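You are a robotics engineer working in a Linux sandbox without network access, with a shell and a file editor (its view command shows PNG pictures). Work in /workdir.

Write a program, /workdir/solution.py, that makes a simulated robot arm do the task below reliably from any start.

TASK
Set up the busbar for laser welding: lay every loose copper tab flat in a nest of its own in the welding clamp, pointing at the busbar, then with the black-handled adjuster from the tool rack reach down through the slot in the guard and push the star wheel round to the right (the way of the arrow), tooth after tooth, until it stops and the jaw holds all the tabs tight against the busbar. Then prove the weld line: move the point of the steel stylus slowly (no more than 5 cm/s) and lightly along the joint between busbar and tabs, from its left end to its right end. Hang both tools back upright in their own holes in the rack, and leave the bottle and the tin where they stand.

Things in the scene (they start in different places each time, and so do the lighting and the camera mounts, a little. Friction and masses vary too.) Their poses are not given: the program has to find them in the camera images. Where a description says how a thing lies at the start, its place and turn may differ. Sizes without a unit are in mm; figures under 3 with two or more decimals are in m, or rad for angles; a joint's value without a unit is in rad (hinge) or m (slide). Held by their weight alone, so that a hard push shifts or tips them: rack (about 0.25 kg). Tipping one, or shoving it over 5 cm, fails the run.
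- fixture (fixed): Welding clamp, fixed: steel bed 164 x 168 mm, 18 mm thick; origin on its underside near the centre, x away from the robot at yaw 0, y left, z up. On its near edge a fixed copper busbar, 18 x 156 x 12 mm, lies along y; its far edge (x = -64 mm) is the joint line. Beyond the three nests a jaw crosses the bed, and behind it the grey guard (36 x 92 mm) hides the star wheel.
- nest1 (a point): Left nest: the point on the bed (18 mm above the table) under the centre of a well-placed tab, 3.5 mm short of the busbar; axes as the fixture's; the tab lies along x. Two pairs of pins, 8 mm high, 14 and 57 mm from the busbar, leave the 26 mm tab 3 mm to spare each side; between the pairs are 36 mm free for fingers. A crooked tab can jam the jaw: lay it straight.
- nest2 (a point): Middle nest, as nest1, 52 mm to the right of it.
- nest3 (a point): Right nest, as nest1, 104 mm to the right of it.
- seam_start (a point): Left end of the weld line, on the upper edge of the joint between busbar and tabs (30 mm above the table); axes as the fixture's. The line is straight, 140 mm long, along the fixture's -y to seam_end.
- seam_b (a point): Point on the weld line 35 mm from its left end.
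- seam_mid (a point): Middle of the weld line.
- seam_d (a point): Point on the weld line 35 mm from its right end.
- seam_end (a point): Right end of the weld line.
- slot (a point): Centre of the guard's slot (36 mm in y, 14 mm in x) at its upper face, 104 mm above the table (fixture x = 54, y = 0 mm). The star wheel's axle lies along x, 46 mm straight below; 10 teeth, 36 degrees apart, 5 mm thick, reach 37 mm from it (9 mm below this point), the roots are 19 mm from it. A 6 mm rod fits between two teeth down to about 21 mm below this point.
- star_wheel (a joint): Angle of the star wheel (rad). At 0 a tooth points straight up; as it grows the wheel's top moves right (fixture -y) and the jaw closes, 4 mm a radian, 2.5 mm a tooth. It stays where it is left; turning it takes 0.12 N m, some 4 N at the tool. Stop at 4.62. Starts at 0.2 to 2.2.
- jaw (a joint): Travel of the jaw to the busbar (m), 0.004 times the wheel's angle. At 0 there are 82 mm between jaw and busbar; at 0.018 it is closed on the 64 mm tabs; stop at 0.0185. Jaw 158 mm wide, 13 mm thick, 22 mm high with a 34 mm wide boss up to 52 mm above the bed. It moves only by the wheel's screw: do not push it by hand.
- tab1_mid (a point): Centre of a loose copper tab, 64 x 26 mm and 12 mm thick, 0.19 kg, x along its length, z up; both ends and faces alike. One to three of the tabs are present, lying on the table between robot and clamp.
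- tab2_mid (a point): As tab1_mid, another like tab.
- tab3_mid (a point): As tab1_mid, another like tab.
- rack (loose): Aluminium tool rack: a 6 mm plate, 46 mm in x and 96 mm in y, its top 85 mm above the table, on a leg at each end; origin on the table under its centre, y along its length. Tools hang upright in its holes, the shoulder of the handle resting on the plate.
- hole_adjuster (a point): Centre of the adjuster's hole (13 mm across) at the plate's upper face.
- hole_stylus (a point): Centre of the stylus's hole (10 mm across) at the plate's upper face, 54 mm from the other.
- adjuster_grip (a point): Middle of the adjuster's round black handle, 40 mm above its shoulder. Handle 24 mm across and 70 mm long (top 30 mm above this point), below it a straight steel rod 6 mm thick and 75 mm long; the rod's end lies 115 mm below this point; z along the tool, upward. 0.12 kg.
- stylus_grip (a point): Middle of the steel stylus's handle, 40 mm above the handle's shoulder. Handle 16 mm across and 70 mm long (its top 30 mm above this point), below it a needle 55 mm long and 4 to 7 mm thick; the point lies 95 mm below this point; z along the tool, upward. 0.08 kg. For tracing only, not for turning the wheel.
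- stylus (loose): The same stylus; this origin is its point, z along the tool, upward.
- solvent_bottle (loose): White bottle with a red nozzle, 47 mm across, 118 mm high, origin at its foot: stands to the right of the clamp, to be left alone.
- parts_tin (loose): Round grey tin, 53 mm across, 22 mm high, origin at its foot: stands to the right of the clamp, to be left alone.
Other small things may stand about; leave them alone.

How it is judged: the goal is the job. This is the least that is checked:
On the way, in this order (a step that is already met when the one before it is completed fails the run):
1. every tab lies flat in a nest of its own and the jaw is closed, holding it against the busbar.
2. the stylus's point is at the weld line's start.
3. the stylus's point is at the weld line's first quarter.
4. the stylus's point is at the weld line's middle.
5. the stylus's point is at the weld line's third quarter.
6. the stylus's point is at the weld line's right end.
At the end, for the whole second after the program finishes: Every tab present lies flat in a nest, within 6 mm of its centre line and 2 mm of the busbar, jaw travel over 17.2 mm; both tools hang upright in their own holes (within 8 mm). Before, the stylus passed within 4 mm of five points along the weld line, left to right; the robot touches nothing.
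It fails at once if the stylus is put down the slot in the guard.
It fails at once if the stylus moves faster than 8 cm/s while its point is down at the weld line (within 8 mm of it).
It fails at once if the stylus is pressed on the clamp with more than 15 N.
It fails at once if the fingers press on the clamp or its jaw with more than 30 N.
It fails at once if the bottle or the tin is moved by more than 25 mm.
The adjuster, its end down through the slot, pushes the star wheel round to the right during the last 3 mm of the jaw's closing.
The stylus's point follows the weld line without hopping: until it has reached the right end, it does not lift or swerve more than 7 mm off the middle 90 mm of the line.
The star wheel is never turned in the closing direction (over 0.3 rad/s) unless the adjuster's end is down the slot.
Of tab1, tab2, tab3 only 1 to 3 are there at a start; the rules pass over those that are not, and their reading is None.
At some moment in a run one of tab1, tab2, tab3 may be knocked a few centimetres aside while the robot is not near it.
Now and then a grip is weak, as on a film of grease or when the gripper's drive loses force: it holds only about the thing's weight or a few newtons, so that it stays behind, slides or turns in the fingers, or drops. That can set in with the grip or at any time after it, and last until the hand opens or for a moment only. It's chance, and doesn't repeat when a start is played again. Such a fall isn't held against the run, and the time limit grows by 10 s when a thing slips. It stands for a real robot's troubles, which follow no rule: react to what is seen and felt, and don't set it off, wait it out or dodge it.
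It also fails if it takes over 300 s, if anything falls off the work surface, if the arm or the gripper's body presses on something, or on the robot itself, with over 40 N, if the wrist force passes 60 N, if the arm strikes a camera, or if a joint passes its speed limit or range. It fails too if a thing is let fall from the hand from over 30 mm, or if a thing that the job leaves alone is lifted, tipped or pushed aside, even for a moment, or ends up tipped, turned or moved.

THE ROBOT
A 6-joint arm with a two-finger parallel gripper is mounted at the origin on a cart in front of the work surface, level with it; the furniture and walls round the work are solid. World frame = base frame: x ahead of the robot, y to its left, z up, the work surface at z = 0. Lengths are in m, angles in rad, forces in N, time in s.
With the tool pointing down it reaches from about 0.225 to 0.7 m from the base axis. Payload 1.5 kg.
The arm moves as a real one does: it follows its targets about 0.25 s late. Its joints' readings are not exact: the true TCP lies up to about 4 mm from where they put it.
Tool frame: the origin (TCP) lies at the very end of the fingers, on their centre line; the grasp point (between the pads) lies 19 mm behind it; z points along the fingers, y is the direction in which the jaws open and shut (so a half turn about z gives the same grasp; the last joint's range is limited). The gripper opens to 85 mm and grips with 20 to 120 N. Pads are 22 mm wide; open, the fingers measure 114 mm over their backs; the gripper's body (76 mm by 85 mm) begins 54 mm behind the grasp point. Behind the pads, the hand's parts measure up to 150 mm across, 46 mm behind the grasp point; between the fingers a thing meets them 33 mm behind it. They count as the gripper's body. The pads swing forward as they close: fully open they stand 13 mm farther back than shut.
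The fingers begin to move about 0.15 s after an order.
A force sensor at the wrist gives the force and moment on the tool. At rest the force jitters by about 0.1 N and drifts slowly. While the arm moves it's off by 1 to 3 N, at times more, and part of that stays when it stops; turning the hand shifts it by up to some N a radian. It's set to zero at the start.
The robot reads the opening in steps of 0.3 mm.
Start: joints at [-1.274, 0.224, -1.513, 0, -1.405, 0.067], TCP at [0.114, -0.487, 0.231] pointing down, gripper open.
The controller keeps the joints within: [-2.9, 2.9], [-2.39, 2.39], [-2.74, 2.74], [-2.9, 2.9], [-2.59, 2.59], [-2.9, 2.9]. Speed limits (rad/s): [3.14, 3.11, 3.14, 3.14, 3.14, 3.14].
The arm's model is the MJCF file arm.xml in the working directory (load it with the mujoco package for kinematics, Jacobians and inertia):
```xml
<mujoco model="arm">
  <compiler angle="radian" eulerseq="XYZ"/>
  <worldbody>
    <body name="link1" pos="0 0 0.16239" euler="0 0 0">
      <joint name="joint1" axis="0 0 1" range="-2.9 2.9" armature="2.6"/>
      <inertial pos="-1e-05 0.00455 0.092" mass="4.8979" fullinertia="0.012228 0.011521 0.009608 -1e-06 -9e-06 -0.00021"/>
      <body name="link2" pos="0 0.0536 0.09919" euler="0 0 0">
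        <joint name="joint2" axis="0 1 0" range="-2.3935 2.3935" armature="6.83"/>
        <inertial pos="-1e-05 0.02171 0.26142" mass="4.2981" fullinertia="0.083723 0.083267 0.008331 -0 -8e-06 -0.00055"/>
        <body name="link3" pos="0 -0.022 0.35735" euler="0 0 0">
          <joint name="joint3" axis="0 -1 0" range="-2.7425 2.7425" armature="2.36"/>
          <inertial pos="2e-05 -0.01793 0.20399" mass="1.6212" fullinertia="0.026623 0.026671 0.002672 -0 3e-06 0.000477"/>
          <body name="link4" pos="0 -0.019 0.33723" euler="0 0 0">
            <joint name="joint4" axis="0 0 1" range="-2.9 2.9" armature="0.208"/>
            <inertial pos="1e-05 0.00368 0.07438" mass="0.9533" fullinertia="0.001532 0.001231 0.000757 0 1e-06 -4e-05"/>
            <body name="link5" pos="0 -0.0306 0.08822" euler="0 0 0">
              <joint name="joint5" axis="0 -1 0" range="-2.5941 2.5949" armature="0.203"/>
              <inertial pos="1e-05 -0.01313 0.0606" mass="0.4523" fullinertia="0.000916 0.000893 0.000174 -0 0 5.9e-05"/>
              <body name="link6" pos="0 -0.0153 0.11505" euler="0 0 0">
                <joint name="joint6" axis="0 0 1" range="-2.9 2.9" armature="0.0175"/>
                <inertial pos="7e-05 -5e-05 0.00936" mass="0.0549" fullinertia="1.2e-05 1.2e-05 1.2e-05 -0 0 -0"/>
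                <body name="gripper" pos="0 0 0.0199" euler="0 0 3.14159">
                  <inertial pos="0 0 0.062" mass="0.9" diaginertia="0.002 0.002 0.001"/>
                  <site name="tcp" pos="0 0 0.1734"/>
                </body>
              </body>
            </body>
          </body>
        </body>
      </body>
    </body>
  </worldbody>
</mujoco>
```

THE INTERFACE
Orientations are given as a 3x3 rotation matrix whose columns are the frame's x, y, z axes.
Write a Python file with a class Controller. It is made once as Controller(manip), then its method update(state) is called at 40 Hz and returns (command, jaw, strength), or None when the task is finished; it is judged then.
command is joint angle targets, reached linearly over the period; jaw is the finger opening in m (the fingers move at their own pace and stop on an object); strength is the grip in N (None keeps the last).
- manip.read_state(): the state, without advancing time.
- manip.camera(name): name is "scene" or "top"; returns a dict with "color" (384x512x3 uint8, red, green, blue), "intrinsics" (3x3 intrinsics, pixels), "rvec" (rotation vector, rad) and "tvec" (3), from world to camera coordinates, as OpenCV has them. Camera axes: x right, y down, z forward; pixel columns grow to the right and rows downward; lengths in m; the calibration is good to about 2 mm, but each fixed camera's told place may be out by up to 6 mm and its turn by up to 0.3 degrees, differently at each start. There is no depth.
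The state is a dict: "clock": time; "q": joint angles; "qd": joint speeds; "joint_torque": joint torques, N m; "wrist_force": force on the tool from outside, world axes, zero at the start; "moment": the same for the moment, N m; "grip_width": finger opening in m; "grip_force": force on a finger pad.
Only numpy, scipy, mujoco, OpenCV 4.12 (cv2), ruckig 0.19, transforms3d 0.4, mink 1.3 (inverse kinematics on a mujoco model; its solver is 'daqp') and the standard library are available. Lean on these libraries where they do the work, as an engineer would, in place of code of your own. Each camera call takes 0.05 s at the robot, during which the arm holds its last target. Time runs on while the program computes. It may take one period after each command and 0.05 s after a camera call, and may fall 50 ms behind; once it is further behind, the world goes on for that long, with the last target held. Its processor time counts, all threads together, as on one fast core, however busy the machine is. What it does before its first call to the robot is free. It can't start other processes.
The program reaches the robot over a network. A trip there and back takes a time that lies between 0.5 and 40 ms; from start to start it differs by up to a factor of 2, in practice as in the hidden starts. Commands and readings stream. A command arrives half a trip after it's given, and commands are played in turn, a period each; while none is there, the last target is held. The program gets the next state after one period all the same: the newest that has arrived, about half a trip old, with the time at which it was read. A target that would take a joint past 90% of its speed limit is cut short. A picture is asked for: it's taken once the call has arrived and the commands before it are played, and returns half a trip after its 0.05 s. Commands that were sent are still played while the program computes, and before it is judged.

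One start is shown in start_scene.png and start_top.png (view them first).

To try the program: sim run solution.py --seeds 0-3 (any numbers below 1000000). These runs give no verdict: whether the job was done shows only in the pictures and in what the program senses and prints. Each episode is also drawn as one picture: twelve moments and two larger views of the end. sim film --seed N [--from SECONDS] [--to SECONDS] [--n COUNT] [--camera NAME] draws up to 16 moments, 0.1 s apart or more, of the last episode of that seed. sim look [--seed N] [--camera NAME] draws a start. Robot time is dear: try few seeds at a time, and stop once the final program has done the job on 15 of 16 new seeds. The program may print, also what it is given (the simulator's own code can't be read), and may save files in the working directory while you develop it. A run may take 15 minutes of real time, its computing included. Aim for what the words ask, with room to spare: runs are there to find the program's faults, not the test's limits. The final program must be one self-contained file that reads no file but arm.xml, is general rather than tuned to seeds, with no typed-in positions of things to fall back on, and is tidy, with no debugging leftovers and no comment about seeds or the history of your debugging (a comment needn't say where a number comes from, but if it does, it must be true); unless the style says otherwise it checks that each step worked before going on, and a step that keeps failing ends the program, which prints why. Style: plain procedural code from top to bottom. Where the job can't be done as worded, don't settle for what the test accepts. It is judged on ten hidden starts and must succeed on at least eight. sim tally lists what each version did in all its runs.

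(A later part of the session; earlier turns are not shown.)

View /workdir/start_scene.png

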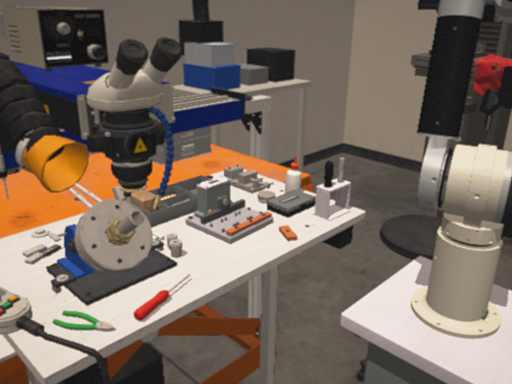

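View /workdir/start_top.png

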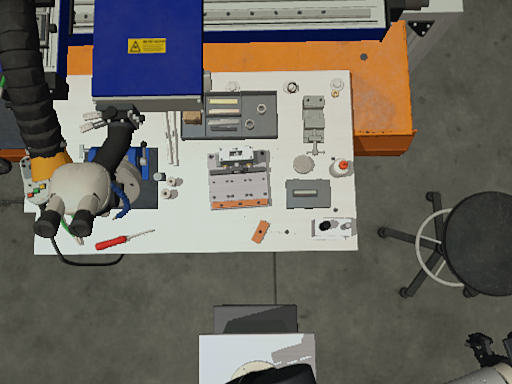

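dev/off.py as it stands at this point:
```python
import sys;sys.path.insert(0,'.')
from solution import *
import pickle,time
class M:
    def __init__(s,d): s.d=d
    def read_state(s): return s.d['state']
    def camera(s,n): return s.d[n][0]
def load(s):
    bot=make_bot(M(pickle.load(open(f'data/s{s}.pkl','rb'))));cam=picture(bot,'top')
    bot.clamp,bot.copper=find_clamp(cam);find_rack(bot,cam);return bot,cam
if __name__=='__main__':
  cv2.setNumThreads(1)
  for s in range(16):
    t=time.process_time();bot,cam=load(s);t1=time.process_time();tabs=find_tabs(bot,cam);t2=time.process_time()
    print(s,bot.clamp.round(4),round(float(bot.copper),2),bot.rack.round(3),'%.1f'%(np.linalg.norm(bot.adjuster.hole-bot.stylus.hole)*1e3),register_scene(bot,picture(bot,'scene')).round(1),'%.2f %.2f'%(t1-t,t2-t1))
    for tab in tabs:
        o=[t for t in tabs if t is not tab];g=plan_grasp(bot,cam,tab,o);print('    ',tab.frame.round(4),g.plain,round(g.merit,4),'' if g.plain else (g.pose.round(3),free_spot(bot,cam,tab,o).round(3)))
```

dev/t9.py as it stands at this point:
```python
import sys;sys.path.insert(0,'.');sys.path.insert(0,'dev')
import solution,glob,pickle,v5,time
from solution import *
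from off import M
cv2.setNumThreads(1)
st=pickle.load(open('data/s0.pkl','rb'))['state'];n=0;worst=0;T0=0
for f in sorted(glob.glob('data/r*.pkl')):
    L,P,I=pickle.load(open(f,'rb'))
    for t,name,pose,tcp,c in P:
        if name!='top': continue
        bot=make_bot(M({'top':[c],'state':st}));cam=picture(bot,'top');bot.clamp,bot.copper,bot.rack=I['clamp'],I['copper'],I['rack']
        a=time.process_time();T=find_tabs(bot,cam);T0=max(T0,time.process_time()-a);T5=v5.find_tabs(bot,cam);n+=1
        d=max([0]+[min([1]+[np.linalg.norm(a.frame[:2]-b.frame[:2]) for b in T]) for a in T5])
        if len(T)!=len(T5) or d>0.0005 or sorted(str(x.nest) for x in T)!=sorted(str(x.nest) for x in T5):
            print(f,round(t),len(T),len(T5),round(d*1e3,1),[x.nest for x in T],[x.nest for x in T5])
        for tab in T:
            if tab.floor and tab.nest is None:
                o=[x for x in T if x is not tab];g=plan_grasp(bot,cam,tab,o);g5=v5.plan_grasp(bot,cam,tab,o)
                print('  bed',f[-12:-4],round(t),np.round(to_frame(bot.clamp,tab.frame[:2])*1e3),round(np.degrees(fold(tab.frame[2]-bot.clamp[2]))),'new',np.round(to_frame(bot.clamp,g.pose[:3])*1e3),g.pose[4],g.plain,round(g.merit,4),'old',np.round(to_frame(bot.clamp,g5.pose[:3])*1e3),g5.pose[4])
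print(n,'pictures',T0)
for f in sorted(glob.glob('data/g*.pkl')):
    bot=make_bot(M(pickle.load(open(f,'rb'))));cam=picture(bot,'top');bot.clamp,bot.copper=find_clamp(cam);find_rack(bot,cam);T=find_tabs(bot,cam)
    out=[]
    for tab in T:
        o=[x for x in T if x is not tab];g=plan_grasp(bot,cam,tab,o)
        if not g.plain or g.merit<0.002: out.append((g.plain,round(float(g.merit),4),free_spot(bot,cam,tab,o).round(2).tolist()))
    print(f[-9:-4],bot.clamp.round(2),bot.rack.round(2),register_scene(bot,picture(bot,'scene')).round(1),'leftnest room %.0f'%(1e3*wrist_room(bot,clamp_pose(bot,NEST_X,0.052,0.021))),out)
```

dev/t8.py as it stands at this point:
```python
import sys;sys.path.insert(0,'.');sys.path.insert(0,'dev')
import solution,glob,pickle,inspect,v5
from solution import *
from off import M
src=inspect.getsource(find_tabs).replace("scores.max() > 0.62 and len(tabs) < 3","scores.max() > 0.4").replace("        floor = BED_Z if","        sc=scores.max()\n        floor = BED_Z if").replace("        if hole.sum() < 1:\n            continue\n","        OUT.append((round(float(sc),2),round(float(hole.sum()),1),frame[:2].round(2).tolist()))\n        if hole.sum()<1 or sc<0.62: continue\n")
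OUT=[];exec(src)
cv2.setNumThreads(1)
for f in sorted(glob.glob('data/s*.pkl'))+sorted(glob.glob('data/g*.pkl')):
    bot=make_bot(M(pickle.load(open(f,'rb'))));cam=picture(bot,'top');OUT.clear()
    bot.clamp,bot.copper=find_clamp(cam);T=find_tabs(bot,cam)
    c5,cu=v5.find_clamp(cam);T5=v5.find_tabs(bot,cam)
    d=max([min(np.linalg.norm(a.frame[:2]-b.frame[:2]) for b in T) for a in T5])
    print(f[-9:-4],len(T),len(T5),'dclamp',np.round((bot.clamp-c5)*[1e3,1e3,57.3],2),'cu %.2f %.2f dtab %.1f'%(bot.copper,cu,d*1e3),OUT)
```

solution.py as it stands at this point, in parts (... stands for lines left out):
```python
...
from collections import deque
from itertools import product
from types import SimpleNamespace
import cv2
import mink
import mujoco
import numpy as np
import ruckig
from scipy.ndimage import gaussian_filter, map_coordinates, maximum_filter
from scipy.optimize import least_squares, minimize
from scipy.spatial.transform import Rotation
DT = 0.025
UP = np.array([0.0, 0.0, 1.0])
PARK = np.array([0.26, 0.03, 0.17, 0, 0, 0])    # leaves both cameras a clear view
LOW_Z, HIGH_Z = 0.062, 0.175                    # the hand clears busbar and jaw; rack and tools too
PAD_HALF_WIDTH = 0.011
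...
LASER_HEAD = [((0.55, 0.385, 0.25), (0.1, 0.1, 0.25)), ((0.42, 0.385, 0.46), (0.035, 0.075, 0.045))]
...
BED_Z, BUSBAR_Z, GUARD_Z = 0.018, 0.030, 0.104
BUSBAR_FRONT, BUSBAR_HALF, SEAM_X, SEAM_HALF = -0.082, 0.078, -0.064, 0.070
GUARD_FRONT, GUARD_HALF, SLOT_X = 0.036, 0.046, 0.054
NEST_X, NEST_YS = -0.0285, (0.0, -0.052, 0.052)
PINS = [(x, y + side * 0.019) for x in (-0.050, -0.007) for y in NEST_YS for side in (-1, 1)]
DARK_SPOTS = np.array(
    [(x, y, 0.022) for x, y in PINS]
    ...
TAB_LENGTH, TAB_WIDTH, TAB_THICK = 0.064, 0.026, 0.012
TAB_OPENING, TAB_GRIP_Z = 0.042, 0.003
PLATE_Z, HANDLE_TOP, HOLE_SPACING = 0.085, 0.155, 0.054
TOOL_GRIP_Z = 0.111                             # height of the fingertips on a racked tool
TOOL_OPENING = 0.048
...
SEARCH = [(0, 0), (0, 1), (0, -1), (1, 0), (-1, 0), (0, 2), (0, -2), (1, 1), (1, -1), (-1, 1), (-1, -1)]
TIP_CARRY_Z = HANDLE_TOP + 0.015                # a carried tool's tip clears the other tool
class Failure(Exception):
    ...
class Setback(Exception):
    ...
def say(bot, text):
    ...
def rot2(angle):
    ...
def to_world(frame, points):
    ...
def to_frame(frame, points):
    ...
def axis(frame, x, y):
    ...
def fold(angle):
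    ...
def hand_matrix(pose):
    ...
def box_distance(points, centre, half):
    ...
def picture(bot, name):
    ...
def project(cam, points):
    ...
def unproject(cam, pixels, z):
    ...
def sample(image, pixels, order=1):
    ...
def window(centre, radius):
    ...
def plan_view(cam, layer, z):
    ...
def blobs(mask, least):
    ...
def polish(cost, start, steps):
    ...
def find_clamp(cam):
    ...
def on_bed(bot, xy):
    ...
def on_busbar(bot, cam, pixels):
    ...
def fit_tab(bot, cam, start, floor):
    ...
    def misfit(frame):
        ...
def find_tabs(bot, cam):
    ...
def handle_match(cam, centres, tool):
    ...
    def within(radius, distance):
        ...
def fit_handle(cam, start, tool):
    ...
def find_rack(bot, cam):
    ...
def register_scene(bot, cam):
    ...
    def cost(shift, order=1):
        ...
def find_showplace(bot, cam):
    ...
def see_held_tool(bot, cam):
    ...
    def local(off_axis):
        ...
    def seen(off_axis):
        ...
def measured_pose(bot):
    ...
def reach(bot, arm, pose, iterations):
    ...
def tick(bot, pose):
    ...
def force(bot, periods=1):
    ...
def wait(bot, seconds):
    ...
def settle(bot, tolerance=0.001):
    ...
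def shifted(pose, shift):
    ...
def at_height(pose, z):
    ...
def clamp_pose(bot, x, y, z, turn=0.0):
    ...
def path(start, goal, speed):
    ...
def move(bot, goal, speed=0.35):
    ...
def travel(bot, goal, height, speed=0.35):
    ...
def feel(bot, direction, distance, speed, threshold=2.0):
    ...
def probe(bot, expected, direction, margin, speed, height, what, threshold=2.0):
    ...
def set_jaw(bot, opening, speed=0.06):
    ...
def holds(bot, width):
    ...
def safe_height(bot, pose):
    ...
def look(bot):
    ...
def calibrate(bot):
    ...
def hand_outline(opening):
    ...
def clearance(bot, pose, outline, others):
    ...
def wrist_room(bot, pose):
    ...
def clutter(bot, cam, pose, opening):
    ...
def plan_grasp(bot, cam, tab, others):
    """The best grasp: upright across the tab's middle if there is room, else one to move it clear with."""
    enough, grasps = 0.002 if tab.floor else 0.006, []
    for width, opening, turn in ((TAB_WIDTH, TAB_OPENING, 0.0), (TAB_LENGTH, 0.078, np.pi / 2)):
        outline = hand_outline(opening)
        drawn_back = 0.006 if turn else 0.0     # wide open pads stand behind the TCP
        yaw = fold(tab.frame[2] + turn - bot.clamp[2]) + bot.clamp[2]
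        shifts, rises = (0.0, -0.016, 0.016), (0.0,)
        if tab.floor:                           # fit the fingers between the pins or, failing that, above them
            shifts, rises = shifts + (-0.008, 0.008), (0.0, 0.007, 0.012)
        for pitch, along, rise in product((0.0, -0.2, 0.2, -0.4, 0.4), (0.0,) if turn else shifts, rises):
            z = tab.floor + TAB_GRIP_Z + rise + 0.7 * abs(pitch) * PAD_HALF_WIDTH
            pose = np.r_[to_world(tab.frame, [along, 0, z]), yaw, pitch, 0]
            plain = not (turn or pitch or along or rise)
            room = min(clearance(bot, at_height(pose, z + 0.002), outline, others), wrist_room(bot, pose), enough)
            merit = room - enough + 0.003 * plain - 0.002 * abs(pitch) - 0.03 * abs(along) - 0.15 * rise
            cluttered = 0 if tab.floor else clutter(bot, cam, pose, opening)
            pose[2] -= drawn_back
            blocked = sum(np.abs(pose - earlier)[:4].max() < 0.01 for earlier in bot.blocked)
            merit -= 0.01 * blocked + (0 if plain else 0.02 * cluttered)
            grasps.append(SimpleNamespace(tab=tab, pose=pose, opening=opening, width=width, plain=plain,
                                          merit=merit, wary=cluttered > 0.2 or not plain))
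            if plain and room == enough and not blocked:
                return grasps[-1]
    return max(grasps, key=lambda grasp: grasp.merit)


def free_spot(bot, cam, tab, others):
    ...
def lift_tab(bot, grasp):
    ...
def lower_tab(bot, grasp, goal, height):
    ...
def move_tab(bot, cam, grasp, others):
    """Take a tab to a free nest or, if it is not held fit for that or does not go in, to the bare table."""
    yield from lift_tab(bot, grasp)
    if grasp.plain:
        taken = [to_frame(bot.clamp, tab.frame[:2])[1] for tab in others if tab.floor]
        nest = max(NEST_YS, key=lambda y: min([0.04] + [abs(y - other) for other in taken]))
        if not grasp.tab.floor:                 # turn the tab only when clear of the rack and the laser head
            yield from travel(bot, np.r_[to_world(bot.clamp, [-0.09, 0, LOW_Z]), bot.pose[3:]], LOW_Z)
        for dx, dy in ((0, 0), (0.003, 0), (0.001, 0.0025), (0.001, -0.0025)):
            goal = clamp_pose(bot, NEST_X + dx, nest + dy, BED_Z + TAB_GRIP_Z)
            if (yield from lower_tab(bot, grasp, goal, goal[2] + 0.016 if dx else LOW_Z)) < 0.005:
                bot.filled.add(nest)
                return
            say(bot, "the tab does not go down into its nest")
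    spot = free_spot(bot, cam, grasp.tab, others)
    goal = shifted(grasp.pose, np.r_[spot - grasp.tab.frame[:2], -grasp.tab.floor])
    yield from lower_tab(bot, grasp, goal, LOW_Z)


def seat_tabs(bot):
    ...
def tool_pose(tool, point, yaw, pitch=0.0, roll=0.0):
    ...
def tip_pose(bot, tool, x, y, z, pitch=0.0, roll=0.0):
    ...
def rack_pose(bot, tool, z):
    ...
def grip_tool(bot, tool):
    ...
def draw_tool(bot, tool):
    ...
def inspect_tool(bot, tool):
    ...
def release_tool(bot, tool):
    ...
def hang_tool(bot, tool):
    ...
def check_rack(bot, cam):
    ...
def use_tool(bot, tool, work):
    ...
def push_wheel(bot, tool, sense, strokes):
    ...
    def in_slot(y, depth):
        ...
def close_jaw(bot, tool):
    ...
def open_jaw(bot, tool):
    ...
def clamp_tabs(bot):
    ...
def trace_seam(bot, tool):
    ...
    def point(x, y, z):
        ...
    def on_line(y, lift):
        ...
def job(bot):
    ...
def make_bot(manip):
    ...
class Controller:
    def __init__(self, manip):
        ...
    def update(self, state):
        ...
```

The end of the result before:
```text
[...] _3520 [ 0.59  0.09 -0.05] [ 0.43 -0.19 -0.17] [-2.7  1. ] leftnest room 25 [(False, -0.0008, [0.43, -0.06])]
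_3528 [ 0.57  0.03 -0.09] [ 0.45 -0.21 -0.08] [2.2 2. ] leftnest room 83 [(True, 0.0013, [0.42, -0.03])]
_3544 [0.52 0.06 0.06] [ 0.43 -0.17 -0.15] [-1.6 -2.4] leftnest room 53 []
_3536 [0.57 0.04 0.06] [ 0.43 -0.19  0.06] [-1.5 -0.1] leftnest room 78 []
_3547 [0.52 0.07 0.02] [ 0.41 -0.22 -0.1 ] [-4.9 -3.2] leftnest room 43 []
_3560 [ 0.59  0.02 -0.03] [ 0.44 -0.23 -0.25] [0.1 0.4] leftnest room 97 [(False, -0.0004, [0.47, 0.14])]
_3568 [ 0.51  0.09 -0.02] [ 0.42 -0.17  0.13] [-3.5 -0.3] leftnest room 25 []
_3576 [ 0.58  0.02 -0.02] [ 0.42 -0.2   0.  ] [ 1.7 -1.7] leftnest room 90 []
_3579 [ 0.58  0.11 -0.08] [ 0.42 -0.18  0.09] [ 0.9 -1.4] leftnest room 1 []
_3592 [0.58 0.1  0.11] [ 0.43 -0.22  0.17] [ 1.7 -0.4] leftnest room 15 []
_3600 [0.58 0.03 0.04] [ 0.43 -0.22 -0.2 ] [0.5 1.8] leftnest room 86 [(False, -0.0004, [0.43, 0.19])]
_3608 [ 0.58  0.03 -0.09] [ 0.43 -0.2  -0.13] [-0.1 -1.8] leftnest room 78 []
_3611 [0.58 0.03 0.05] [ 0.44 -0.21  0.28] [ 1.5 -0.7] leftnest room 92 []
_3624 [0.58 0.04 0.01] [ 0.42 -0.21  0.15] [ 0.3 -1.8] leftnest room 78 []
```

```bash
cd /workdir && sed -i 's/- 0.03 \* abs(along) - 0.15 \* rise/- 0.03 * abs(along) - 0.05 * rise/' solution.py && python dev/t9.py | head -5
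cat solution.py > dev/id.py; cat >> dev/id.py <<'EOF'

def job(bot):
    bot.clamp,bot.copper=find_clamp(picture(bot,'top'));print(bot.clamp.round(3),wrist_room(bot,clamp_pose(bot,NEST_X,0.052,0.021)))
    return
    yield
EOF
sim run dev/id.py --seeds 240-244 | grep -v peaks
```

```text
  bed r717_097 56 [-18.   3.] 0 new [-26.   3.  21.] 0.0 False -0.0002 old [-18.   3.  28.] 0.0
  bed r936_276 36 [-38.  23.] 34 new [-31.  27.  28.] 0.0 False -0.0006 old [-38.  23.  33.] 0.0
  bed r936_276 64 [-25. -19.] 71 new [-25. -19.  22.] 0.0 False -0.0004 old [-25. -19.  22.] 0.0
  bed r936_276 75 [-29. -28.] 71 new [-29. -28.  22.] 0.0 False -0.0004 old [-29. -28.  22.] 0.0
28 pictures 0.8208011020000008
seed 240: ran (1.36 s)
  printed:
    [ 0.51   0.089 -0.022] 0.025303379346863747
seed 241: ran (1.36 s)
  printed:
    [ 0.579  0.025 -0.017] 0.09022037320246948
seed 242: ran (1.36 s)
  printed:
    [ 0.578  0.112 -0.084] 0.0006395081577889317
seed 243: ran (1.36 s)
  printed:
    [0.58  0.103 0.105] 0.015311378674869064
seed 244: ran (1.36 s)
  printed:
    [0.576 0.03  0.041] 0.0864825595160921
5 run
```

```bash
cd /workdir && cat solution.py dev/wrap.py > dev/run.py && cat >> dev/run.py <<'EOF'

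NEST_YS=(0.052,0.0,-0.052)
_mt=move_tab
def move_tab(bot,cam,g,o):
    if bot.filled: raise Failure('dev stop')
    yield from _mt(bot,cam,g,o)
EOF
sim run dev/run.py --seeds 242 | tee /tmp/o.txt; f=$(grep -o '/workdir/data/r.*pkl' /tmp/o.txt); python - $f <<'EOF'
import sys,pickle,numpy as np
L,P,I=pickle.load(open(sys.argv[1],'rb'))
for r in L[L[:,0]>26][::14]: print('%.1f'%r[0],np.round(r[4:7]*1e3),'err',np.round((r[4:7]-r[1:4])*1e3,1),'tq',np.round(r[-6:],1))
EOF
```

```text
seed 242: ran (41.0 s, 1.12 s of it while the program computed)
  peaks (forces smoothed over 0.04 s; joint_speed as a share of its limit): {'wrist_N': 10.91, 'joint_speed': 0.61}
  printed:
       0.0 s     [([-38.1, -128.4], -5.3), ([-130.4, -172.9], 18.0)]
      22.6 s  arm and camera differ by [-0.9 -0.4 -0.4] mm and -0.10 degrees
      24.6 s     [([-12.8, -187.5], 0.1), ([-130.4, -172.9], 18.0)]
      24.6 s  0 of 2 tabs seated
      39.4 s     [([-12.8, -187.5], 0.1), ([-27.9, 52.6], 0.1)]
      39.4 s  1 of 2 tabs seated
      39.4 s  giving up: dev stop
    /workdir/data/r781_123.pkl
seed 242 drawn, picture: /workdir/pics/film_112_242.png
1 run
26.0 [328.   1. 179.] err [-77.5  37.6   3.6] tq [-7.7 21.9 24.3 -0.8  1.7 -0.6]
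26.4 [413. -37. 177.] err [-21.1  11.6   2.4] tq [-4.  -9.9 16.  -0.8  1.4 -0.6]
26.7 [432. -48. 175.] err [-1.8  1.4 18.6] tq [-5.7 -0.9 17.6 -1.   1.8 -0.4]
27.1 [437. -49. 138.] err [ 3.5  0.2 66. ] tq [-6.   5.9  3.6 -1.1  2.2 -0.4]
27.4 [437. -49.  57.] err [ 3.6  0.1 39.6] tq [-5.8 -3.7  4.8 -0.9  1.7 -0.5]
27.8 [435. -49.  21.] err [1.3 0.1 3.6] tq [-5.8 -6.9  3.5 -1.1  1.7 -0.4]
28.1 [434. -49.  18.] err [0.4 0.1 0.5] tq [-5.9 -5.1  3.  -1.2  1.6 -0.4]
28.5 [434. -49.  16.] err [0.2 0.1 3.4] tq [-5.8 -4.2  2.9 -1.2  1.7 -0.4]
28.8 [434. -49.  11.] err [-0.   0.1  3.7] tq [-5.9 -4.7  2.8 -1.4  1.7 -0.4]
29.2 [434. -49.   7.] err [-0.   0.1  3.6] tq [-5.9 -4.9  2.8 -1.6  1.7 -0.4]
29.5 [434. -49.   3.] err [-0.   0.1  0.3] tq [-5.9 -5.7  2.8 -1.6  1.7 -0.4]
29.9 [434. -49.   3.] err [-0.  0.  0.] tq [-6.  -5.5  2.8 -1.8  1.7 -0.4]
30.2 [434. -49.   3.] err [ 0.1 -0.   0.1] tq [-5.9 -5.3  2.7 -1.7  1.6 -0.5]
30.6 [434. -49.   3.] err [  0.2  -0.  -11.5] tq [ -5.9 -31.7   5.3  -1.8  -1.9  -0.5]
30.9 [431. -49.  12.] err [-2.3  0.1 -3.6] tq [ -5.9 -29.5  16.7  -1.7  -1.7  -0.4]
31.3 [432. -49.  24.] err [ -1.2   0.  -33.7] tq [ -5.9 -40.7  19.1  -1.6  -2.1  -0.4]
31.6 [434. -49.  59.] err [ 0.6 -0.6 -3.5] tq [ -5.9 -26.   17.6  -1.8  -1.5  -0.4]
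32.0 [437. -41.  63.] err [-16.  -53.    1.4] tq [12.5  0.3 20.6 -1.7 -1.6  0.4]
32.3 [465.  37.  65.] err [-19.2 -70.2   3.5] tq [ 7.5 -0.8 20.6 -1.8 -1.8  0.5]
32.7 [487. 109.  64.] err [ -3.9 -12.8   2.5] tq [  3.2 -11.4  16.4  -1.7  -1.8   0.5]
33.0 [502. 128.  63.] err [-39.7 -29.6   1.2] tq [ 6.9  4.2 25.5 -1.6 -1.9  0.6]
33.4 [547. 160.  63.] err [-7.6 -6.6  0.6] tq [  5.3 -19.7  15.6  -1.7  -1.8   0.5]
33.7 [553. 166.  60.] err [-1.3 -0.9 20.3] tq [ 5.8 -8.3 16.9 -1.7  1.2  0.5]
34.1 [555. 167.  41.] err [0.8 0.2 3.5] tq [  5.9 -16.4   5.9  -1.6   1.7   0.4]
34.4 [554. 167.  38.] err [0.2 0.1 0.5] tq [  5.7 -13.9   5.   -1.7   1.7   0.4]
34.8 [554. 167.  36.] err [ 0.1 -0.   2.5] tq [  6.  -13.5   5.   -1.7   1.7   0.4]
35.1 [554. 167.  33.] err [ 0.  -0.   2.7] tq [  5.9 -13.7   4.9  -1.5   1.7   0.4]
35.5 [554. 167.  29.] err [0.  0.  2.7] tq [  5.8 -13.7   4.8  -1.5   1.6   0.3]
35.8 [554. 167.  26.] err [-0.  -0.   2.7] tq [  5.8 -13.8   4.9  -1.5   1.7   0.4]
36.2 [554. 167.  22.] err [ 0.  -0.   2.7] tq [  5.9 -13.9   4.7  -1.5   1.6   0.5]
36.5 [554. 167.  21.] err [ 0.2  0.  -0.5] tq [  5.8 -13.7   4.8  -1.5   1.7   0.3]
36.9 [554. 167.  21.] err [ 0.2  0.1 -0.7] tq [  5.7 -17.3   5.   -1.4   0.5   0.5]
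37.2 [553. 166.  22.] err [ -1.6  -0.6 -11.5] tq [  5.8 -44.7  11.8  -1.5  -1.7   0.4]
37.6 [553. 166.  37.] err [ -1.5  -0.6 -24.2] tq [  5.8 -44.3  19.2  -1.4  -1.9   0.5]
37.9 [554. 167.  60.] err [15.9  7.4 -7.5] tq [  5.4 -42.6  12.2  -1.5  -1.6   0.3]
38.3 [517. 153.  76.] err [ 76.   38.5 -27.1] tq [ -7.1 -62.   -3.2  -1.2   1.3  -0.5]
38.6 [416. 105. 118.] err [ 93.9  45.8 -29.6] tq [ -6.7 -47.7   2.1  -1.4  -2.1  -0.6]
39.0 [307.  53. 158.] err [ 45.8  22.4 -11.2] tq [ -6.1 -14.6   7.2  -1.4  -1.8  -0.4]
39.3 [265.  34. 171.] err [5.3 3.5 1.2] tq [-5.9 -7.6  6.1 -1.4 -1.5 -0.4]
```

```bash
cd /workdir && cp solution.py dev/v6.py && cat solution.py dev/wrap.py > dev/run.py && cat >> dev/run.py <<'EOF'

_lt=lift_tab
def lift_tab(bot,g):
    if bot.state['clock']>62: raise Failure('dev stop')
    say(bot,f"   grasp {np.round(to_frame(bot.clamp,g.pose[:3])*1e3,1)} pitch {g.pose[4]} plain {g.plain}")
    yield from _lt(bot,g)
EOF
sim run dev/run.py --seeds 106 | tail -12; sim run solution.py --seeds 300-307
```

```text
      39.9 s     [([-71.1, 160.2], -66.1), ([-28.8, -0.0], -0.1), ([-153.4, -59.1], 87.3)]
      39.9 s  1 of 3 tabs seated
      39.9 s     grasp [-153.4  -59.1    3. ] pitch 0.0 plain True
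      55.1 s     [([-71.1, 160.2], -66.1), ([-28.1, -51.8], 0.0), ([-18.6, 3.0], 0.2)]
      55.1 s  1 of 3 tabs seated
      55.1 s     grasp [-26.6   2.9  21. ] pitch 0.0 plain False
      70.7 s     [([-142.3, 1.1], 0.1), ([-71.1, 160.2], -66.1), ([-28.1, -51.8], 0.0)]
      70.7 s  1 of 3 tabs seated
      70.7 s  giving up: dev stop
    /workdir/data/r717_097.pkl
seed 106 drawn, picture: /workdir/pics/film_113_106.png
1 run
seed 300: ran (200.89 s, 2.95 s of it while the program computed)
  peaks (forces smoothed over 0.04 s; joint_speed as a share of its limit): {'wrist_N': 32.92, 'joint_speed': 0.81}
  printed:
      23.3 s  arm and camera differ by [ 1.5  4.5 -0.4] mm and 0.84 degrees
      25.3 s  0 of 3 tabs seated
      39.4 s  1 of 3 tabs seated
      54.1 s  2 of 3 tabs seated
      68.6 s  2 of 3 tabs seated
      82.4 s  3 of 3 tabs seated
     139.0 s  the wheel has stopped, in stroke 8
     154.2 s  3 of 3 tabs tight against the busbar, gaps [0.4 0.4 1.4] mm
     185.0 s  weld line traced with 2.0 N, at most 2.8 N
     199.5 s  done; both tools hang in the rack
seed 301: ran (199.6 s, 3.3 s of it while the program computed)
  peaks (forces smoothed over 0.04 s; joint_speed as a share of its limit): {'wrist_N': 17.33, 'joint_speed': 0.78}
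  printed:
      24.7 s  arm and camera differ by [ 4.5 10.3 -0.4] mm and -0.16 degrees
      26.7 s  0 of 3 tabs seated
      40.9 s  1 of 3 tabs seated
      56.4 s  2 of 3 tabs seated
      71.5 s  2 of 3 tabs seated
      85.4 s  3 of 3 tabs seated
     137.1 s  the wheel has stopped, in stroke 7
     152.3 s  3 of 3 tabs tight against the busbar, gaps [ 0.8  0.5 -0.2] mm
     183.6 s  weld line traced with 2.2 N, at most 3.1 N
     198.2 s  done; both tools hang in the rack
seed 302: ran (225.62 s, 3.92 s of it while the program computed)
  peaks (forces smoothed over 0.04 s; joint_speed as a share of its limit): {'wrist_N': 15.58, 'joint_speed': 0.85}
  printed:
      23.5 s  arm and camera differ by [-7.7  5.8 -0.4] mm and 0.00 degrees
      25.5 s  0 of 3 tabs seated
      39.6 s  1 of 3 tabs seated
      55.5 s  2 of 3 tabs seated
      70.6 s  2 of 3 tabs seated
      84.5 s  3 of 3 tabs seated
     141.3 s  the wheel has stopped, in stroke 8
     156.6 s  3 of 3 tabs tight against the busbar, gaps [0.5 0.3 0.9] mm
     162.1 s  the grip on the stylus is failing
     172.8 s  the grip on the stylus is failing
     209.6 s  weld line traced with 1.9 N, at most 2.8 N
     224.3 s  done; both tools hang in the rack
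seed 303: ran (192.1 s, 3.28 s of it while the program computed)
  peaks (forces smoothed over 0.04 s; joint_speed as a share of its limit): {'wrist_N': 16.85, 'joint_speed': 0.84}
  printed:
      22.9 s  arm and camera differ by [-7.8  4.2 -0.5] mm and 0.51 degrees
      24.8 s  0 of 3 tabs seated
      39.3 s  1 of 3 tabs seated
      53.4 s  2 of 3 tabs seated
      68.5 s  2 of 3 tabs seated
      83.2 s  3 of 3 tabs seated
     129.3 s  the wheel has stopped, in stroke 6
     144.7 s  3 of 3 tabs tight against the busbar, gaps [0.6 0.4 1. ] mm
     176.0 s  weld line traced with 2.0 N, at most 2.8 N
     190.7 s  done; both tools hang in the rack
seed 304: ran (148.76 s, 1.4 s of it while the program computed)
  peaks (forces smoothed over 0.04 s; joint_speed as a share of its limit): {'wrist_N': 15.17, 'joint_speed': 0.79}
  printed:
      22.4 s  arm and camera differ by [ 1.6 -4.1 -0.4] mm and -0.04 degrees
      24.4 s  0 of 1 tabs seated
      39.0 s  1 of 1 tabs seated
      86.7 s  the wheel has stopped, in stroke 6
     101.7 s  1 of 1 tabs tight against the busbar, gaps [0.5] mm
     132.9 s  weld line traced with 1.9 N, at most 3.0 N
     147.4 s  done; both tools hang in the rack
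seed 305: ran (171.98 s, 2.28 s of it while the program computed)
  peaks (forces smoothed over 0.04 s; joint_speed as a share of its limit): {'wrist_N': 16.26, 'joint_speed': 0.84}
  printed:
      22.3 s  arm and camera differ by [-1.4 -3.2 -0.4] mm and 0.38 degrees
      24.3 s  0 of 3 tabs seated
      38.8 s  1 of 3 tabs seated
      52.4 s  2 of 3 tabs seated
      68.0 s  3 of 3 tabs seated
     109.7 s  the wheel has stopped, in stroke 5
     124.9 s  3 of 3 tabs tight against the busbar, gaps [1.  0.9 1.2] mm
     156.1 s  weld line traced with 1.9 N, at most 2.6 N
     170.6 s  done; both tools hang in the rack
seed 306: ran (192.21 s, 2.92 s of it while the program computed)
  peaks (forces smoothed over 0.04 s; joint_speed as a share of its limit): {'wrist_N': 15.78, 'joint_speed': 0.79}
  printed:
      22.5 s  arm and camera differ by [-1.9  0.8 -0.4] mm and 0.32 degrees
      24.5 s  0 of 3 tabs seated
      38.0 s  1 of 3 tabs seated
      52.6 s  2 of 3 tabs seated
      67.6 s  2 of 3 tabs seated
      81.7 s  3 of 3 tabs seated
     130.3 s  the wheel has stopped, in stroke 6
     145.3 s  3 of 3 tabs tight against the busbar, gaps [0.7 0.8 0.8] mm
     176.3 s  weld line traced with 2.2 N, at most 2.9 N
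     190.8 s  done; both tools hang in the rack
seed 307: ran (151.58 s, 1.27 s of it while the program computed)
  peaks (forces smoothed over 0.04 s; joint_speed as a share of its limit): {'wrist_N': 16.8, 'joint_speed': 0.85}
  printed:
      21.5 s  arm and camera differ by [-4.1 -4.7 -0.4] mm and 0.16 degrees
      23.4 s  0 of 1 tabs seated
      38.0 s  1 of 1 tabs seated
      88.7 s  the wheel has stopped, in stroke 7
     104.1 s  1 of 1 tabs tight against the busbar, gaps [-0.3] mm
     135.5 s  weld line traced with 1.7 N, at most 3.3 N
     150.2 s  done; both tools hang in the rack
seed 300 drawn, picture: /workdir/pics/film_121_300.png
seed 301 drawn, picture: /workdir/pics/film_121_301.png
seed 302 drawn, picture: /workdir/pics/film_121_302.png
seed 303 drawn, picture: /workdir/pics/film_121_303.png
seed 304 drawn, picture: /workdir/pics/film_121_304.png
seed 305 drawn, picture: /workdir/pics/film_121_305.png
seed 306 drawn, picture: /workdir/pics/film_121_306.png
seed 307 drawn, picture: /workdir/pics/film_121_307.png
8 run
```

```bash
cd /workdir && sim film --seed 300 --from 53 --to 69 --n 16 --camera scene; cat solution.py dev/wrap.py > dev/run.py && cat >> dev/run.py <<'EOF'

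_lt=lift_tab
def lift_tab(bot,g):
    say(bot,f"   grasp {np.round(g.pose,3)} plain {g.plain} merit {g.merit:.4f} wary {g.wary}")
    yield from _lt(bot,g)
_ut=use_tool
def use_tool(bot,tool,work):
    if np.linalg.norm(np.array(_LOG)[:,7:10],axis=1).max()>24: raise Failure("dev stop")
    return (yield from _ut(bot,tool,work))
EOF
sim run dev/run.py --seeds 300 | tee /tmp/o.txt; f=$(grep -o '/workdir/data/r.*pkl' /tmp/o.txt); python - $f <<'EOF'
import sys,pickle,numpy as np
L,P,I=pickle.load(open(sys.argv[1],'rb'));F=np.linalg.norm(L[:,7:10],axis=1);print(I)
for r,f in zip(L,F):
    if f>17: print('%.2f'%r[0],np.round(r[4:7]*1e3,1),np.round(r[7:10],1),np.round(r[10:13],2),round(r[13]*1e3,1),round(r[14]))
EOF
```

```text
picture: /workdir/pics/part_11_300.png
seed 300: ran (83.21 s, 1.89 s of it while the program computed)
  peaks (forces smoothed over 0.04 s; joint_speed as a share of its limit): {'wrist_N': 32.42, 'joint_speed': 0.6}
  printed:
       0.0 s     [([-148.6, -0.4], 60.8), ([-73.9, 157.4], -25.3), ([-145.8, -79.5], 8.3)]
      23.0 s  arm and camera differ by [ 1.5  4.5 -0.4] mm and 0.88 degrees
      24.9 s     [([-148.6, -0.4], 60.8), ([-73.9, 157.4], -25.3), ([-145.8, -79.5], 8.3)]
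      24.9 s  0 of 3 tabs seated
      24.9 s     grasp [0.426 0.036 0.003 0.991 0.    0.   ] plain True merit 0.0030 wary False
      38.9 s     [([-73.9, 157.4], -25.3), ([-145.8, -79.5], 8.3), ([-26.6, -0.5], 0.5)]
      38.9 s  1 of 3 tabs seated
      38.9 s     grasp [ 0.424 -0.043  0.003  0.075  0.     0.   ] plain True merit 0.0020 wary False
      53.4 s     [([-73.9, 157.4], -25.3), ([-28.7, -52.4], 0.3), ([-26.6, -0.5], 0.6)]
      53.4 s  2 of 3 tabs seated
      53.4 s     grasp [ 5.120e-01  1.880e-01 -1.000e-03  1.059e+00 -2.000e-01  0.000e+00] plain False merit -0.0004 wary True
      67.7 s     [([-121.5, 102.4], -26.7), ([-28.7, -52.4], 0.3), ([-26.6, -0.5], 0.6)]
      67.7 s  2 of 3 tabs seated
      67.7 s     grasp [ 0.461  0.136  0.003 -0.536  0.     0.   ] plain True merit 0.0030 wary False
      81.7 s     [([-28.7, -52.4], 0.3), ([-28.3, 51.6], 0.4), ([-26.6, -0.5], 0.6)]
      81.7 s  3 of 3 tabs seated
      81.7 s  giving up: dev stop
    /workdir/data/r745_257.pkl
seed 300 drawn, picture: /workdir/pics/film_122_300.png
1 run
{'clamp': array([ 0.57459698,  0.02572324, -0.06969305]), 'rack': array([ 0.43227517, -0.15782511,  0.12593074]), 'copper': np.float32(0.2794073), 'adj': array([ 0.4288147 , -0.13049137]), 'sty': array([ 0.43573564, -0.18515884]), 'shift': array([-0.17567825,  0.82653427])}
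59.98 [512.1 187.7  -1.2] [-7.9 -4.5 21.8] [0.02 0.92 0.17] 63.0 26
60.01 [512.4 187.7  -1.1] [-1.3  0.1 18.9] [0.61 0.04 0.06] 63.0 34
60.03 [512.3 187.7  -1.1] [-2.4 -0.9 18.2] [0.37 0.34 0.09] 63.0 33
60.06 [512.4 187.7  -1.1] [-2.5 -0.8 18.1] [0.37 0.32 0.08] 63.0 33
60.08 [512.4 187.8  -1.2] [-2.3 -0.7 18. ] [0.39 0.32 0.08] 63.0 33
60.11 [512.4 187.8  -1.1] [-2.5 -0.7 18.1] [0.4  0.33 0.1 ] 63.0 33
60.13 [512.4 187.8  -1.1] [-2.4 -0.6 18. ] [0.41 0.33 0.08] 63.0 33
60.16 [512.4 187.8  -1.1] [-2.5 -0.7 18. ] [0.4  0.34 0.09] 63.0 33
60.18 [512.4 187.8  -1.1] [-2.4 -0.7 18. ] [0.4  0.33 0.09] 63.0 33
60.21 [512.4 187.8  -1.1] [-2.4 -0.7 18. ] [0.4  0.32 0.09] 63.0 33
60.23 [512.4 187.8  -1.1] [-2.5 -0.7 18. ] [0.4  0.33 0.09] 63.0 33
60.26 [512.4 187.7  -1.1] [-2.5 -0.7 17.9] [0.4  0.33 0.08] 63.0 33
60.28 [512.3 187.8  -1.1] [-2.4 -0.7 18. ] [0.4  0.33 0.09] 63.0 33
60.31 [512.4 187.8  -1.1] [-2.4 -0.7 17.9] [0.4  0.32 0.09] 63.0 33
60.33 [512.4 187.8  -1.1] [-2.6 -0.6 18.1] [0.39 0.34 0.09] 63.0 33
60.36 [512.4 187.8  -1.1] [-2.4 -0.6 18. ] [0.4  0.33 0.08] 63.0 33
60.38 [512.4 187.8  -1.1] [-2.4 -0.7 18. ] [0.41 0.33 0.09] 63.0 33
60.41 [512.4 187.8  -1.1] [-2.4 -0.6 18.1] [0.41 0.33 0.09] 63.0 33
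60.43 [512.4 187.8  -1.1] [-2.4 -0.7 18.1] [0.4  0.33 0.08] 63.0 33
60.46 [512.4 187.8  -1.1] [-2.5 -0.6 18. ] [0.41 0.33 0.08] 63.0 33
60.48 [512.4 187.7  -1.1] [-2.5 -0.7 18.1] [0.4  0.33 0.09] 63.0 33
60.51 [512.4 187.7  -1.1] [-2.5 -0.7 18. ] [0.39 0.34 0.09] 63.0 33
60.53 [512.4 187.8  -1.1] [-2.4 -0.8 18. ] [0.4  0.33 0.08] 63.0 33
64.97 [460.6 139.    5.6] [-9.9 14.  -9.6] [2.33 2.26 0.87] 69.3 8
64.99 [459.8 139.4   5.2] [-10.1  19.2 -11.3] [3.12 2.48 1.15] 71.3 9
65.02 [459.1 139.8   4.9] [-11.6  23.7 -13.1] [3.84 2.84 1.42] 73.3 11
65.04 [458.3 140.1   4.6] [-13.2  27.6 -14.1] [4.48 3.13 1.66] 74.9 12
65.07 [457.5 140.4   4.3] [-14.5  30.2 -15.4] [4.86 3.41 1.8 ] 76.9 13
65.09 [457.1 140.7   4.1] [-12.2  27.2 -12.8] [4.46 2.84 1.66] 77.6 12
65.12 [456.9 140.7   4. ] [-11.8  26.3 -11.9] [4.25 2.71 1.61] 77.9 11
65.14 [456.9 140.8   4. ] [-11.8  25.8 -12. ] [4.18 2.71 1.56] 77.9 11
65.17 [457.  140.8   4. ] [-11.8  25.8 -12.1] [4.18 2.75 1.57] 77.9 11
65.19 [456.9 140.8   4. ] [-11.7  26.  -12.1] [4.21 2.75 1.58] 77.9 11
65.22 [456.9 140.7   4. ] [-11.7  25.9 -12.1] [4.19 2.75 1.57] 77.9 11
65.24 [456.9 140.8   4. ] [-11.7  25.7 -12. ] [4.2  2.73 1.58] 77.9 11
65.27 [456.9 140.8   4. ] [-11.9  25.9 -12.1] [4.19 2.75 1.57] 77.9 11
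65.29 [457.  140.7   4.1] [-11.8  25.9 -12. ] [4.18 2.75 1.57] 77.9 11
65.32 [456.9 140.8   4. ] [-11.8  25.8 -12.1] [4.2  2.75 1.57] 77.9 11
65.34 [457.  140.8   4. ] [-11.8  25.9 -12.1] [4.19 2.75 1.57] 77.9 11
65.37 [457.  140.7   4. ] [-11.8  25.8 -12.1] [4.19 2.75 1.58] 77.9 11
65.39 [456.9 140.8   4. ] [-11.7  25.9 -12. ] [4.19 2.74 1.57] 77.9 11
65.42 [456.9 140.7   4. ] [-11.8  25.9 -12.2] [4.2  2.75 1.57] 77.9 11
65.44 [456.9 140.7   4. ] [-10.9  25.7 -11.9] [4.19 2.6  1.57] 77.9 11
65.47 [456.8 140.7   4.1] [ -9.8  24.3 -10.3] [3.96 2.33 1.49] 77.9 10
65.49 [456.7 140.7   4.1] [-8.8 22.8 -8.8] [3.71 2.03 1.39] 77.9 9
65.52 [456.6 140.6   4.1] [-7.7 21.1 -7. ] [3.39 1.74 1.26] 77.9 8
65.54 [456.4 140.5   4.2] [-6.9 17.2 -6.9] [2.8  1.62 1.07] 77.9 7
```

```bash
cd /workdir && cat > /tmp/e.py <<'EOF'
exec(open('dev/ed.py').read())
repfn('free_spot','''
def free_spot(bot, cam, grasp, others):
    """The hand pose that puts the held tab on bare table nearby, with room to let go and to grasp it anew."""
    tab, half = grasp.tab, np.array([TAB_LENGTH, TAB_WIDTH]) / 2
    footprint = window(np.zeros(2), 4) / 4 * (half + [0.006, 0.015])
    outlines = hand_outline(grasp.opening + 0.006), hand_outline(TAB_OPENING + 0.013)
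    enough, best, best_merit = 0.015, None, -np.inf
    for step in sorted(window(np.zeros(2), 8) * 0.025, key=np.linalg.norm):
        frame, detour = tab.frame + np.r_[step, 0], 0.05 * np.linalg.norm(step)
        if enough - detour < best_merit:
            break
        points = to_world(frame, footprint)
        if on_bed(bot, points).any() or to_frame(bot.clamp, frame[:2])[0] > -0.05:
            continue
        own = box_distance(to_frame(tab.frame, points), 0, half) < 0.005
        pixels = project(cam, np.c_[points, np.zeros(len(points))])
        bare = sample(cam["grey"], pixels) > 0.55 * cam["white"]
        bare &= sample(cam["copper"], pixels) < bot.copper / 2
        if (bare | own).mean() < 0.98:
            continue
        release = shifted(grasp.pose, np.r_[step, -tab.floor])
        regrasp = np.r_[frame[:2], TAB_GRIP_Z, fold(frame[2]), 0, 0]
        room = min(min(clearance(bot, pose, outline, others), wrist_room(bot, pose))
                   for pose, outline in zip((release, regrasp), outlines))
        merit = min(room, enough) - detour - 0.02 * clutter(bot, cam, release, grasp.opening)
        if room > 0 and merit > best_merit:
            best, best_merit = release, merit
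    if best is None:
        raise Failure("there is no free place to put a tab down")
    return best
''')
rep('''    spot = free_spot(bot, cam, grasp.tab, others)
    goal = shifted(grasp.pose, np.r_[spot - grasp.tab.frame[:2], -grasp.tab.floor])
    yield from lower_tab(bot, grasp, goal, LOW_Z)
''','''    yield from lower_tab(bot, grasp, free_spot(bot, cam, grasp, others), LOW_Z)
''')
save()
EOF
python /tmp/e.py; awk 'length>115{print FILENAME": "FNR": "length}' solution.py
cat > dev/t10.py <<'EOF'
import sys;sys.path.insert(0,'.');sys.path.insert(0,'dev')
import solution,glob,pickle,v6,time
from solution import *
from off import M
cv2.setNumThreads(1)
def sweep(bot,poses,op,o):
    r=1;w=1
    for a,b in zip(poses,poses[1:]):
        for u in np.linspace(0,1,12):
            p=a+(b-a)*u;r=min(r,clearance(bot,at_height(p,p[2]+0.002),hand_outline(op),o))
        for u in (0.25,.5,.75):
            p=a+(b-a)*u
            if p[2]<0.07: w=min(w,wrist_room(bot,p))
    return r,w
def audit(name,bot,cam,T):
    for tab in T:
        o=[x for x in T if x is not tab];g=plan_grasp(bot,cam,tab,o)
        H=safe_height(bot,g.pose)
        inn=sweep(bot,[PARK,at_height(g.pose,H),g.pose],g.opening,o)
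        if g.plain:
            via=np.r_[to_world(bot.clamp,[-0.09,0,LOW_Z]),g.pose[3:]]
            out=sweep(bot,[at_height(g.pose,LOW_Z),via,clamp_pose(bot,NEST_X,0,LOW_Z)],g.width,o);ex=''
        else:
            t=time.process_time();rel=free_spot(bot,cam,g,o);t=time.process_time()-t
            out=sweep(bot,[at_height(g.pose,LOW_Z),at_height(rel,LOW_Z)],g.width,o)
            back=sweep(bot,[rel,at_height(rel,safe_height(bot,rel)),PARK],g.opening,o)
            old=shifted(g.pose,np.r_[v6.free_spot(bot,cam,tab,o)-tab.frame[:2],-tab.floor])
            t2=SimpleNamespace(frame=tab.frame+np.r_[rel[:2]-g.pose[:2],0],floor=0.,nest=None);g2=plan_grasp(bot,cam,t2,o)
            ex='w%.0f p%.1f release %s room %.0f/%.0f (old %.0f) next plain %s  %.1fs'%(g.width*1e3,g.pose[4],rel[:2].round(2),back[0]*1e3,back[1]*1e3,1e3*clearance(bot,old,hand_outline(g.opening),o),g2.plain,t)
        if ex or min(inn+out)<0.005: print(name,tab.frame[:2].round(2),'in %.0f/%.0f out %.0f/%.0f'%tuple(1e3*np.array(inn+out)),ex,flush=True)
st=pickle.load(open('data/s0.pkl','rb'))['state']
for f in ['data/r745_257.pkl','data/r717_097.pkl','data/r936_276.pkl']:
    L,P,I=pickle.load(open(f,'rb'))
    for t,name,pose,tcp,c in P:
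        if name!='top' or t<30: continue
        bot=make_bot(M({'top':[c],'state':st}));cam=picture(bot,'top');bot.clamp,bot.copper,bot.rack=I['clamp'],I['copper'],I['rack'];reach(bot,bot.arm,PARK,30)
        audit(f[-12:-4]+' %d'%t,bot,cam,find_tabs(bot,cam))
for f in sorted(glob.glob('data/s*.pkl'))+sorted(glob.glob('data/g*.pkl')):
    bot=make_bot(M(pickle.load(open(f,'rb'))));cam=picture(bot,'top');bot.clamp,bot.copper=find_clamp(cam);find_rack(bot,cam);reach(bot,bot.arm,PARK,30)
    audit(f[-9:-4],bot,cam,find_tabs(bot,cam))
EOF
python dev/t10.py
```

```text
r745_257 38 [0.51 0.19] in 32/9 out 43/22 w26 p0.2 release [0.46 0.14] room 29/59 (old 28) next plain True  0.3s
r745_257 38 [ 0.42 -0.04] in 5/1000 out 10/1000 
r745_257 38 [0.55 0.03] in 5/1000 out 24/1000 
r745_257 53 [0.51 0.19] in 32/9 out 43/22 w26 p0.2 release [0.46 0.14] room 29/59 (old 28) next plain True  0.2s
r745_257 53 [ 0.54 -0.02] in 3/1000 out 26/1000 
r745_257 53 [0.55 0.03] in 3/1000 out 24/1000 
r745_257 67 [ 0.54 -0.02] in 3/1000 out 26/1000 
r745_257 67 [0.55 0.03] in 3/1000 out 24/1000 
r745_257 81 [ 0.54 -0.02] in 3/1000 out 26/1000 
r745_257 81 [0.55 0.08] in 3/88 out 26/100 
r745_257 81 [0.55 0.03] in 3/1000 out 24/1000 
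r717_097 39 [0.5  0.17] in 49/53 out 57/59 w26 p0.2 release [0.48 0.15] room 36/78 (old 26) next plain True  0.1s
r717_097 39 [0.54 0.01] in 5/1000 out 26/1000 
r717_097 55 [0.5  0.17] in 49/53 out 57/59 w26 p0.2 release [0.48 0.15] room 36/78 (old 26) next plain True  0.1s
r717_097 55 [ 0.54 -0.04] in 5/1000 out 26/1000 
r717_097 55 [0.55 0.01] in 5/1000 out 24/1000 w26 p0.0 release [0.42 0.01] room 55/1000 (old 55) next plain True  0.0s
r717_097 70 [0.5  0.17] in 49/53 out 57/59 w26 p0.2 release [0.48 0.15] room 36/78 (old 26) next plain True  0.1s
r717_097 70 [ 0.54 -0.04] in 5/1000 out 26/1000 
r936_276 35 [0.55 0.05] in 4/115 out 16/115 w26 p0.0 release [0.46 0.05] room 17/114 (old 17) next plain True  0.0s
r936_276 63 [0.57 0.01] in -2/1000 out 10/1000 w64 p0.0 release [0.45 0.01] room 22/1000 (old 22) next plain True  0.0s
r936_276 74 [ 0.57 -0.  ] in -2/1000 out 12/1000 w64 p0.0 release [0.44 0.02] room 38/1000 (old 14) next plain True  0.0s
r936_276 103 [0.57 0.03] in 3/1000 out 22/1000 
r936_276 116 [0.56 0.03] in 5/1000 out 26/1000 
r936_276 176 [0.56 0.03] in 5/1000 out 26/1000 
r936_276 186 [0.56 0.03] in 5/1000 out 26/1000 
r936_276 240 [0.56 0.03] in 5/1000 out 26/1000 
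a/s12 [0.44 0.23] in 43/14 out 26/2 
ta/s4 [ 0.42 -0.1 ] in 6/1000 out 19/1000 w26 p0.4 release [ 0.45 -0.08] room 31/1000 (old 30) next plain True  0.0s
ta/s6 [0.52 0.17] in 20/13 out 47/28 w26 p-0.2 release [0.45 0.17] room 25/63 (old 25) next plain True  0.1s
ta/s8 [ 0.42 -0.1 ] in 12/1000 out 29/1000 w26 p-0.4 release [ 0.42 -0.07] room 30/1000 (old 30) next plain True  0.0s
_3286 [0.51 0.17] in 24/30 out 45/38 w26 p-0.2 release [0.48 0.15] room 23/58 (old 23) next plain True  0.2s
_3289 [0.48 0.17] in 34/59 out 54/40 w64 p0.2 release [0.45 0.19] room 45/34 (old 43) next plain True  0.1s
_3329 [ 0.43 -0.06] in 4/1000 out 11/79 
_3351 [0.46 0.26] in 72/31 out 85/36 w64 p-0.2 release [0.43 0.24] room 60/52 (old 59) next plain True  0.2s
_3354 [ 0.46 -0.03] in 27/1000 out 46/1000 w64 p0.0 release [ 0.44 -0.03] room 50/1000 (old 48) next plain True  0.0s
_3362 [0.46 0.23] in 52/37 out 75/43 w26 p-0.2 release [0.43 0.23] room 57/49 (old 57) next plain True  0.1s
_3386 [ 0.43 -0.1 ] in 8/1000 out 14/1000 w26 p0.2 release [ 0.45 -0.07] room 37/1000 (old 30) next plain True  0.0s
_3418 [0.53 0.19] in 17/38 out 44/38 w64 p-0.2 release [0.45 0.19] room 32/40 (old 31) next plain True  0.1s
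_3443 [0.55 0.17] in 29/59 out 48/40 w64 p0.2 release [0.45 0.19] room 50/34 (old 49) next plain True  0.2s
_3464 [0.47 0.18] in 55/16 out 71/17 w26 p-0.2 release [0.44 0.18] room 58/26 (old 58) next plain True  0.1s
_3520 [ 0.43 -0.08] in 10/1000 out 30/1000 w26 p-0.4 release [ 0.43 -0.06] room 32/1000 (old 32) next plain True  0.0s
_3528 [ 0.44 -0.03] in 4/1000 out 26/1000 
_3560 [0.54 0.17] in 23/15 out 42/22 w26 p-0.2 release [0.47 0.14] room 26/73 (old 26) next plain True  0.4s
_3600 [0.46 0.21] in 64/37 out 80/42 w26 p-0.2 release [0.43 0.19] room 56/62 (old 56) next plain True  0.2s
```

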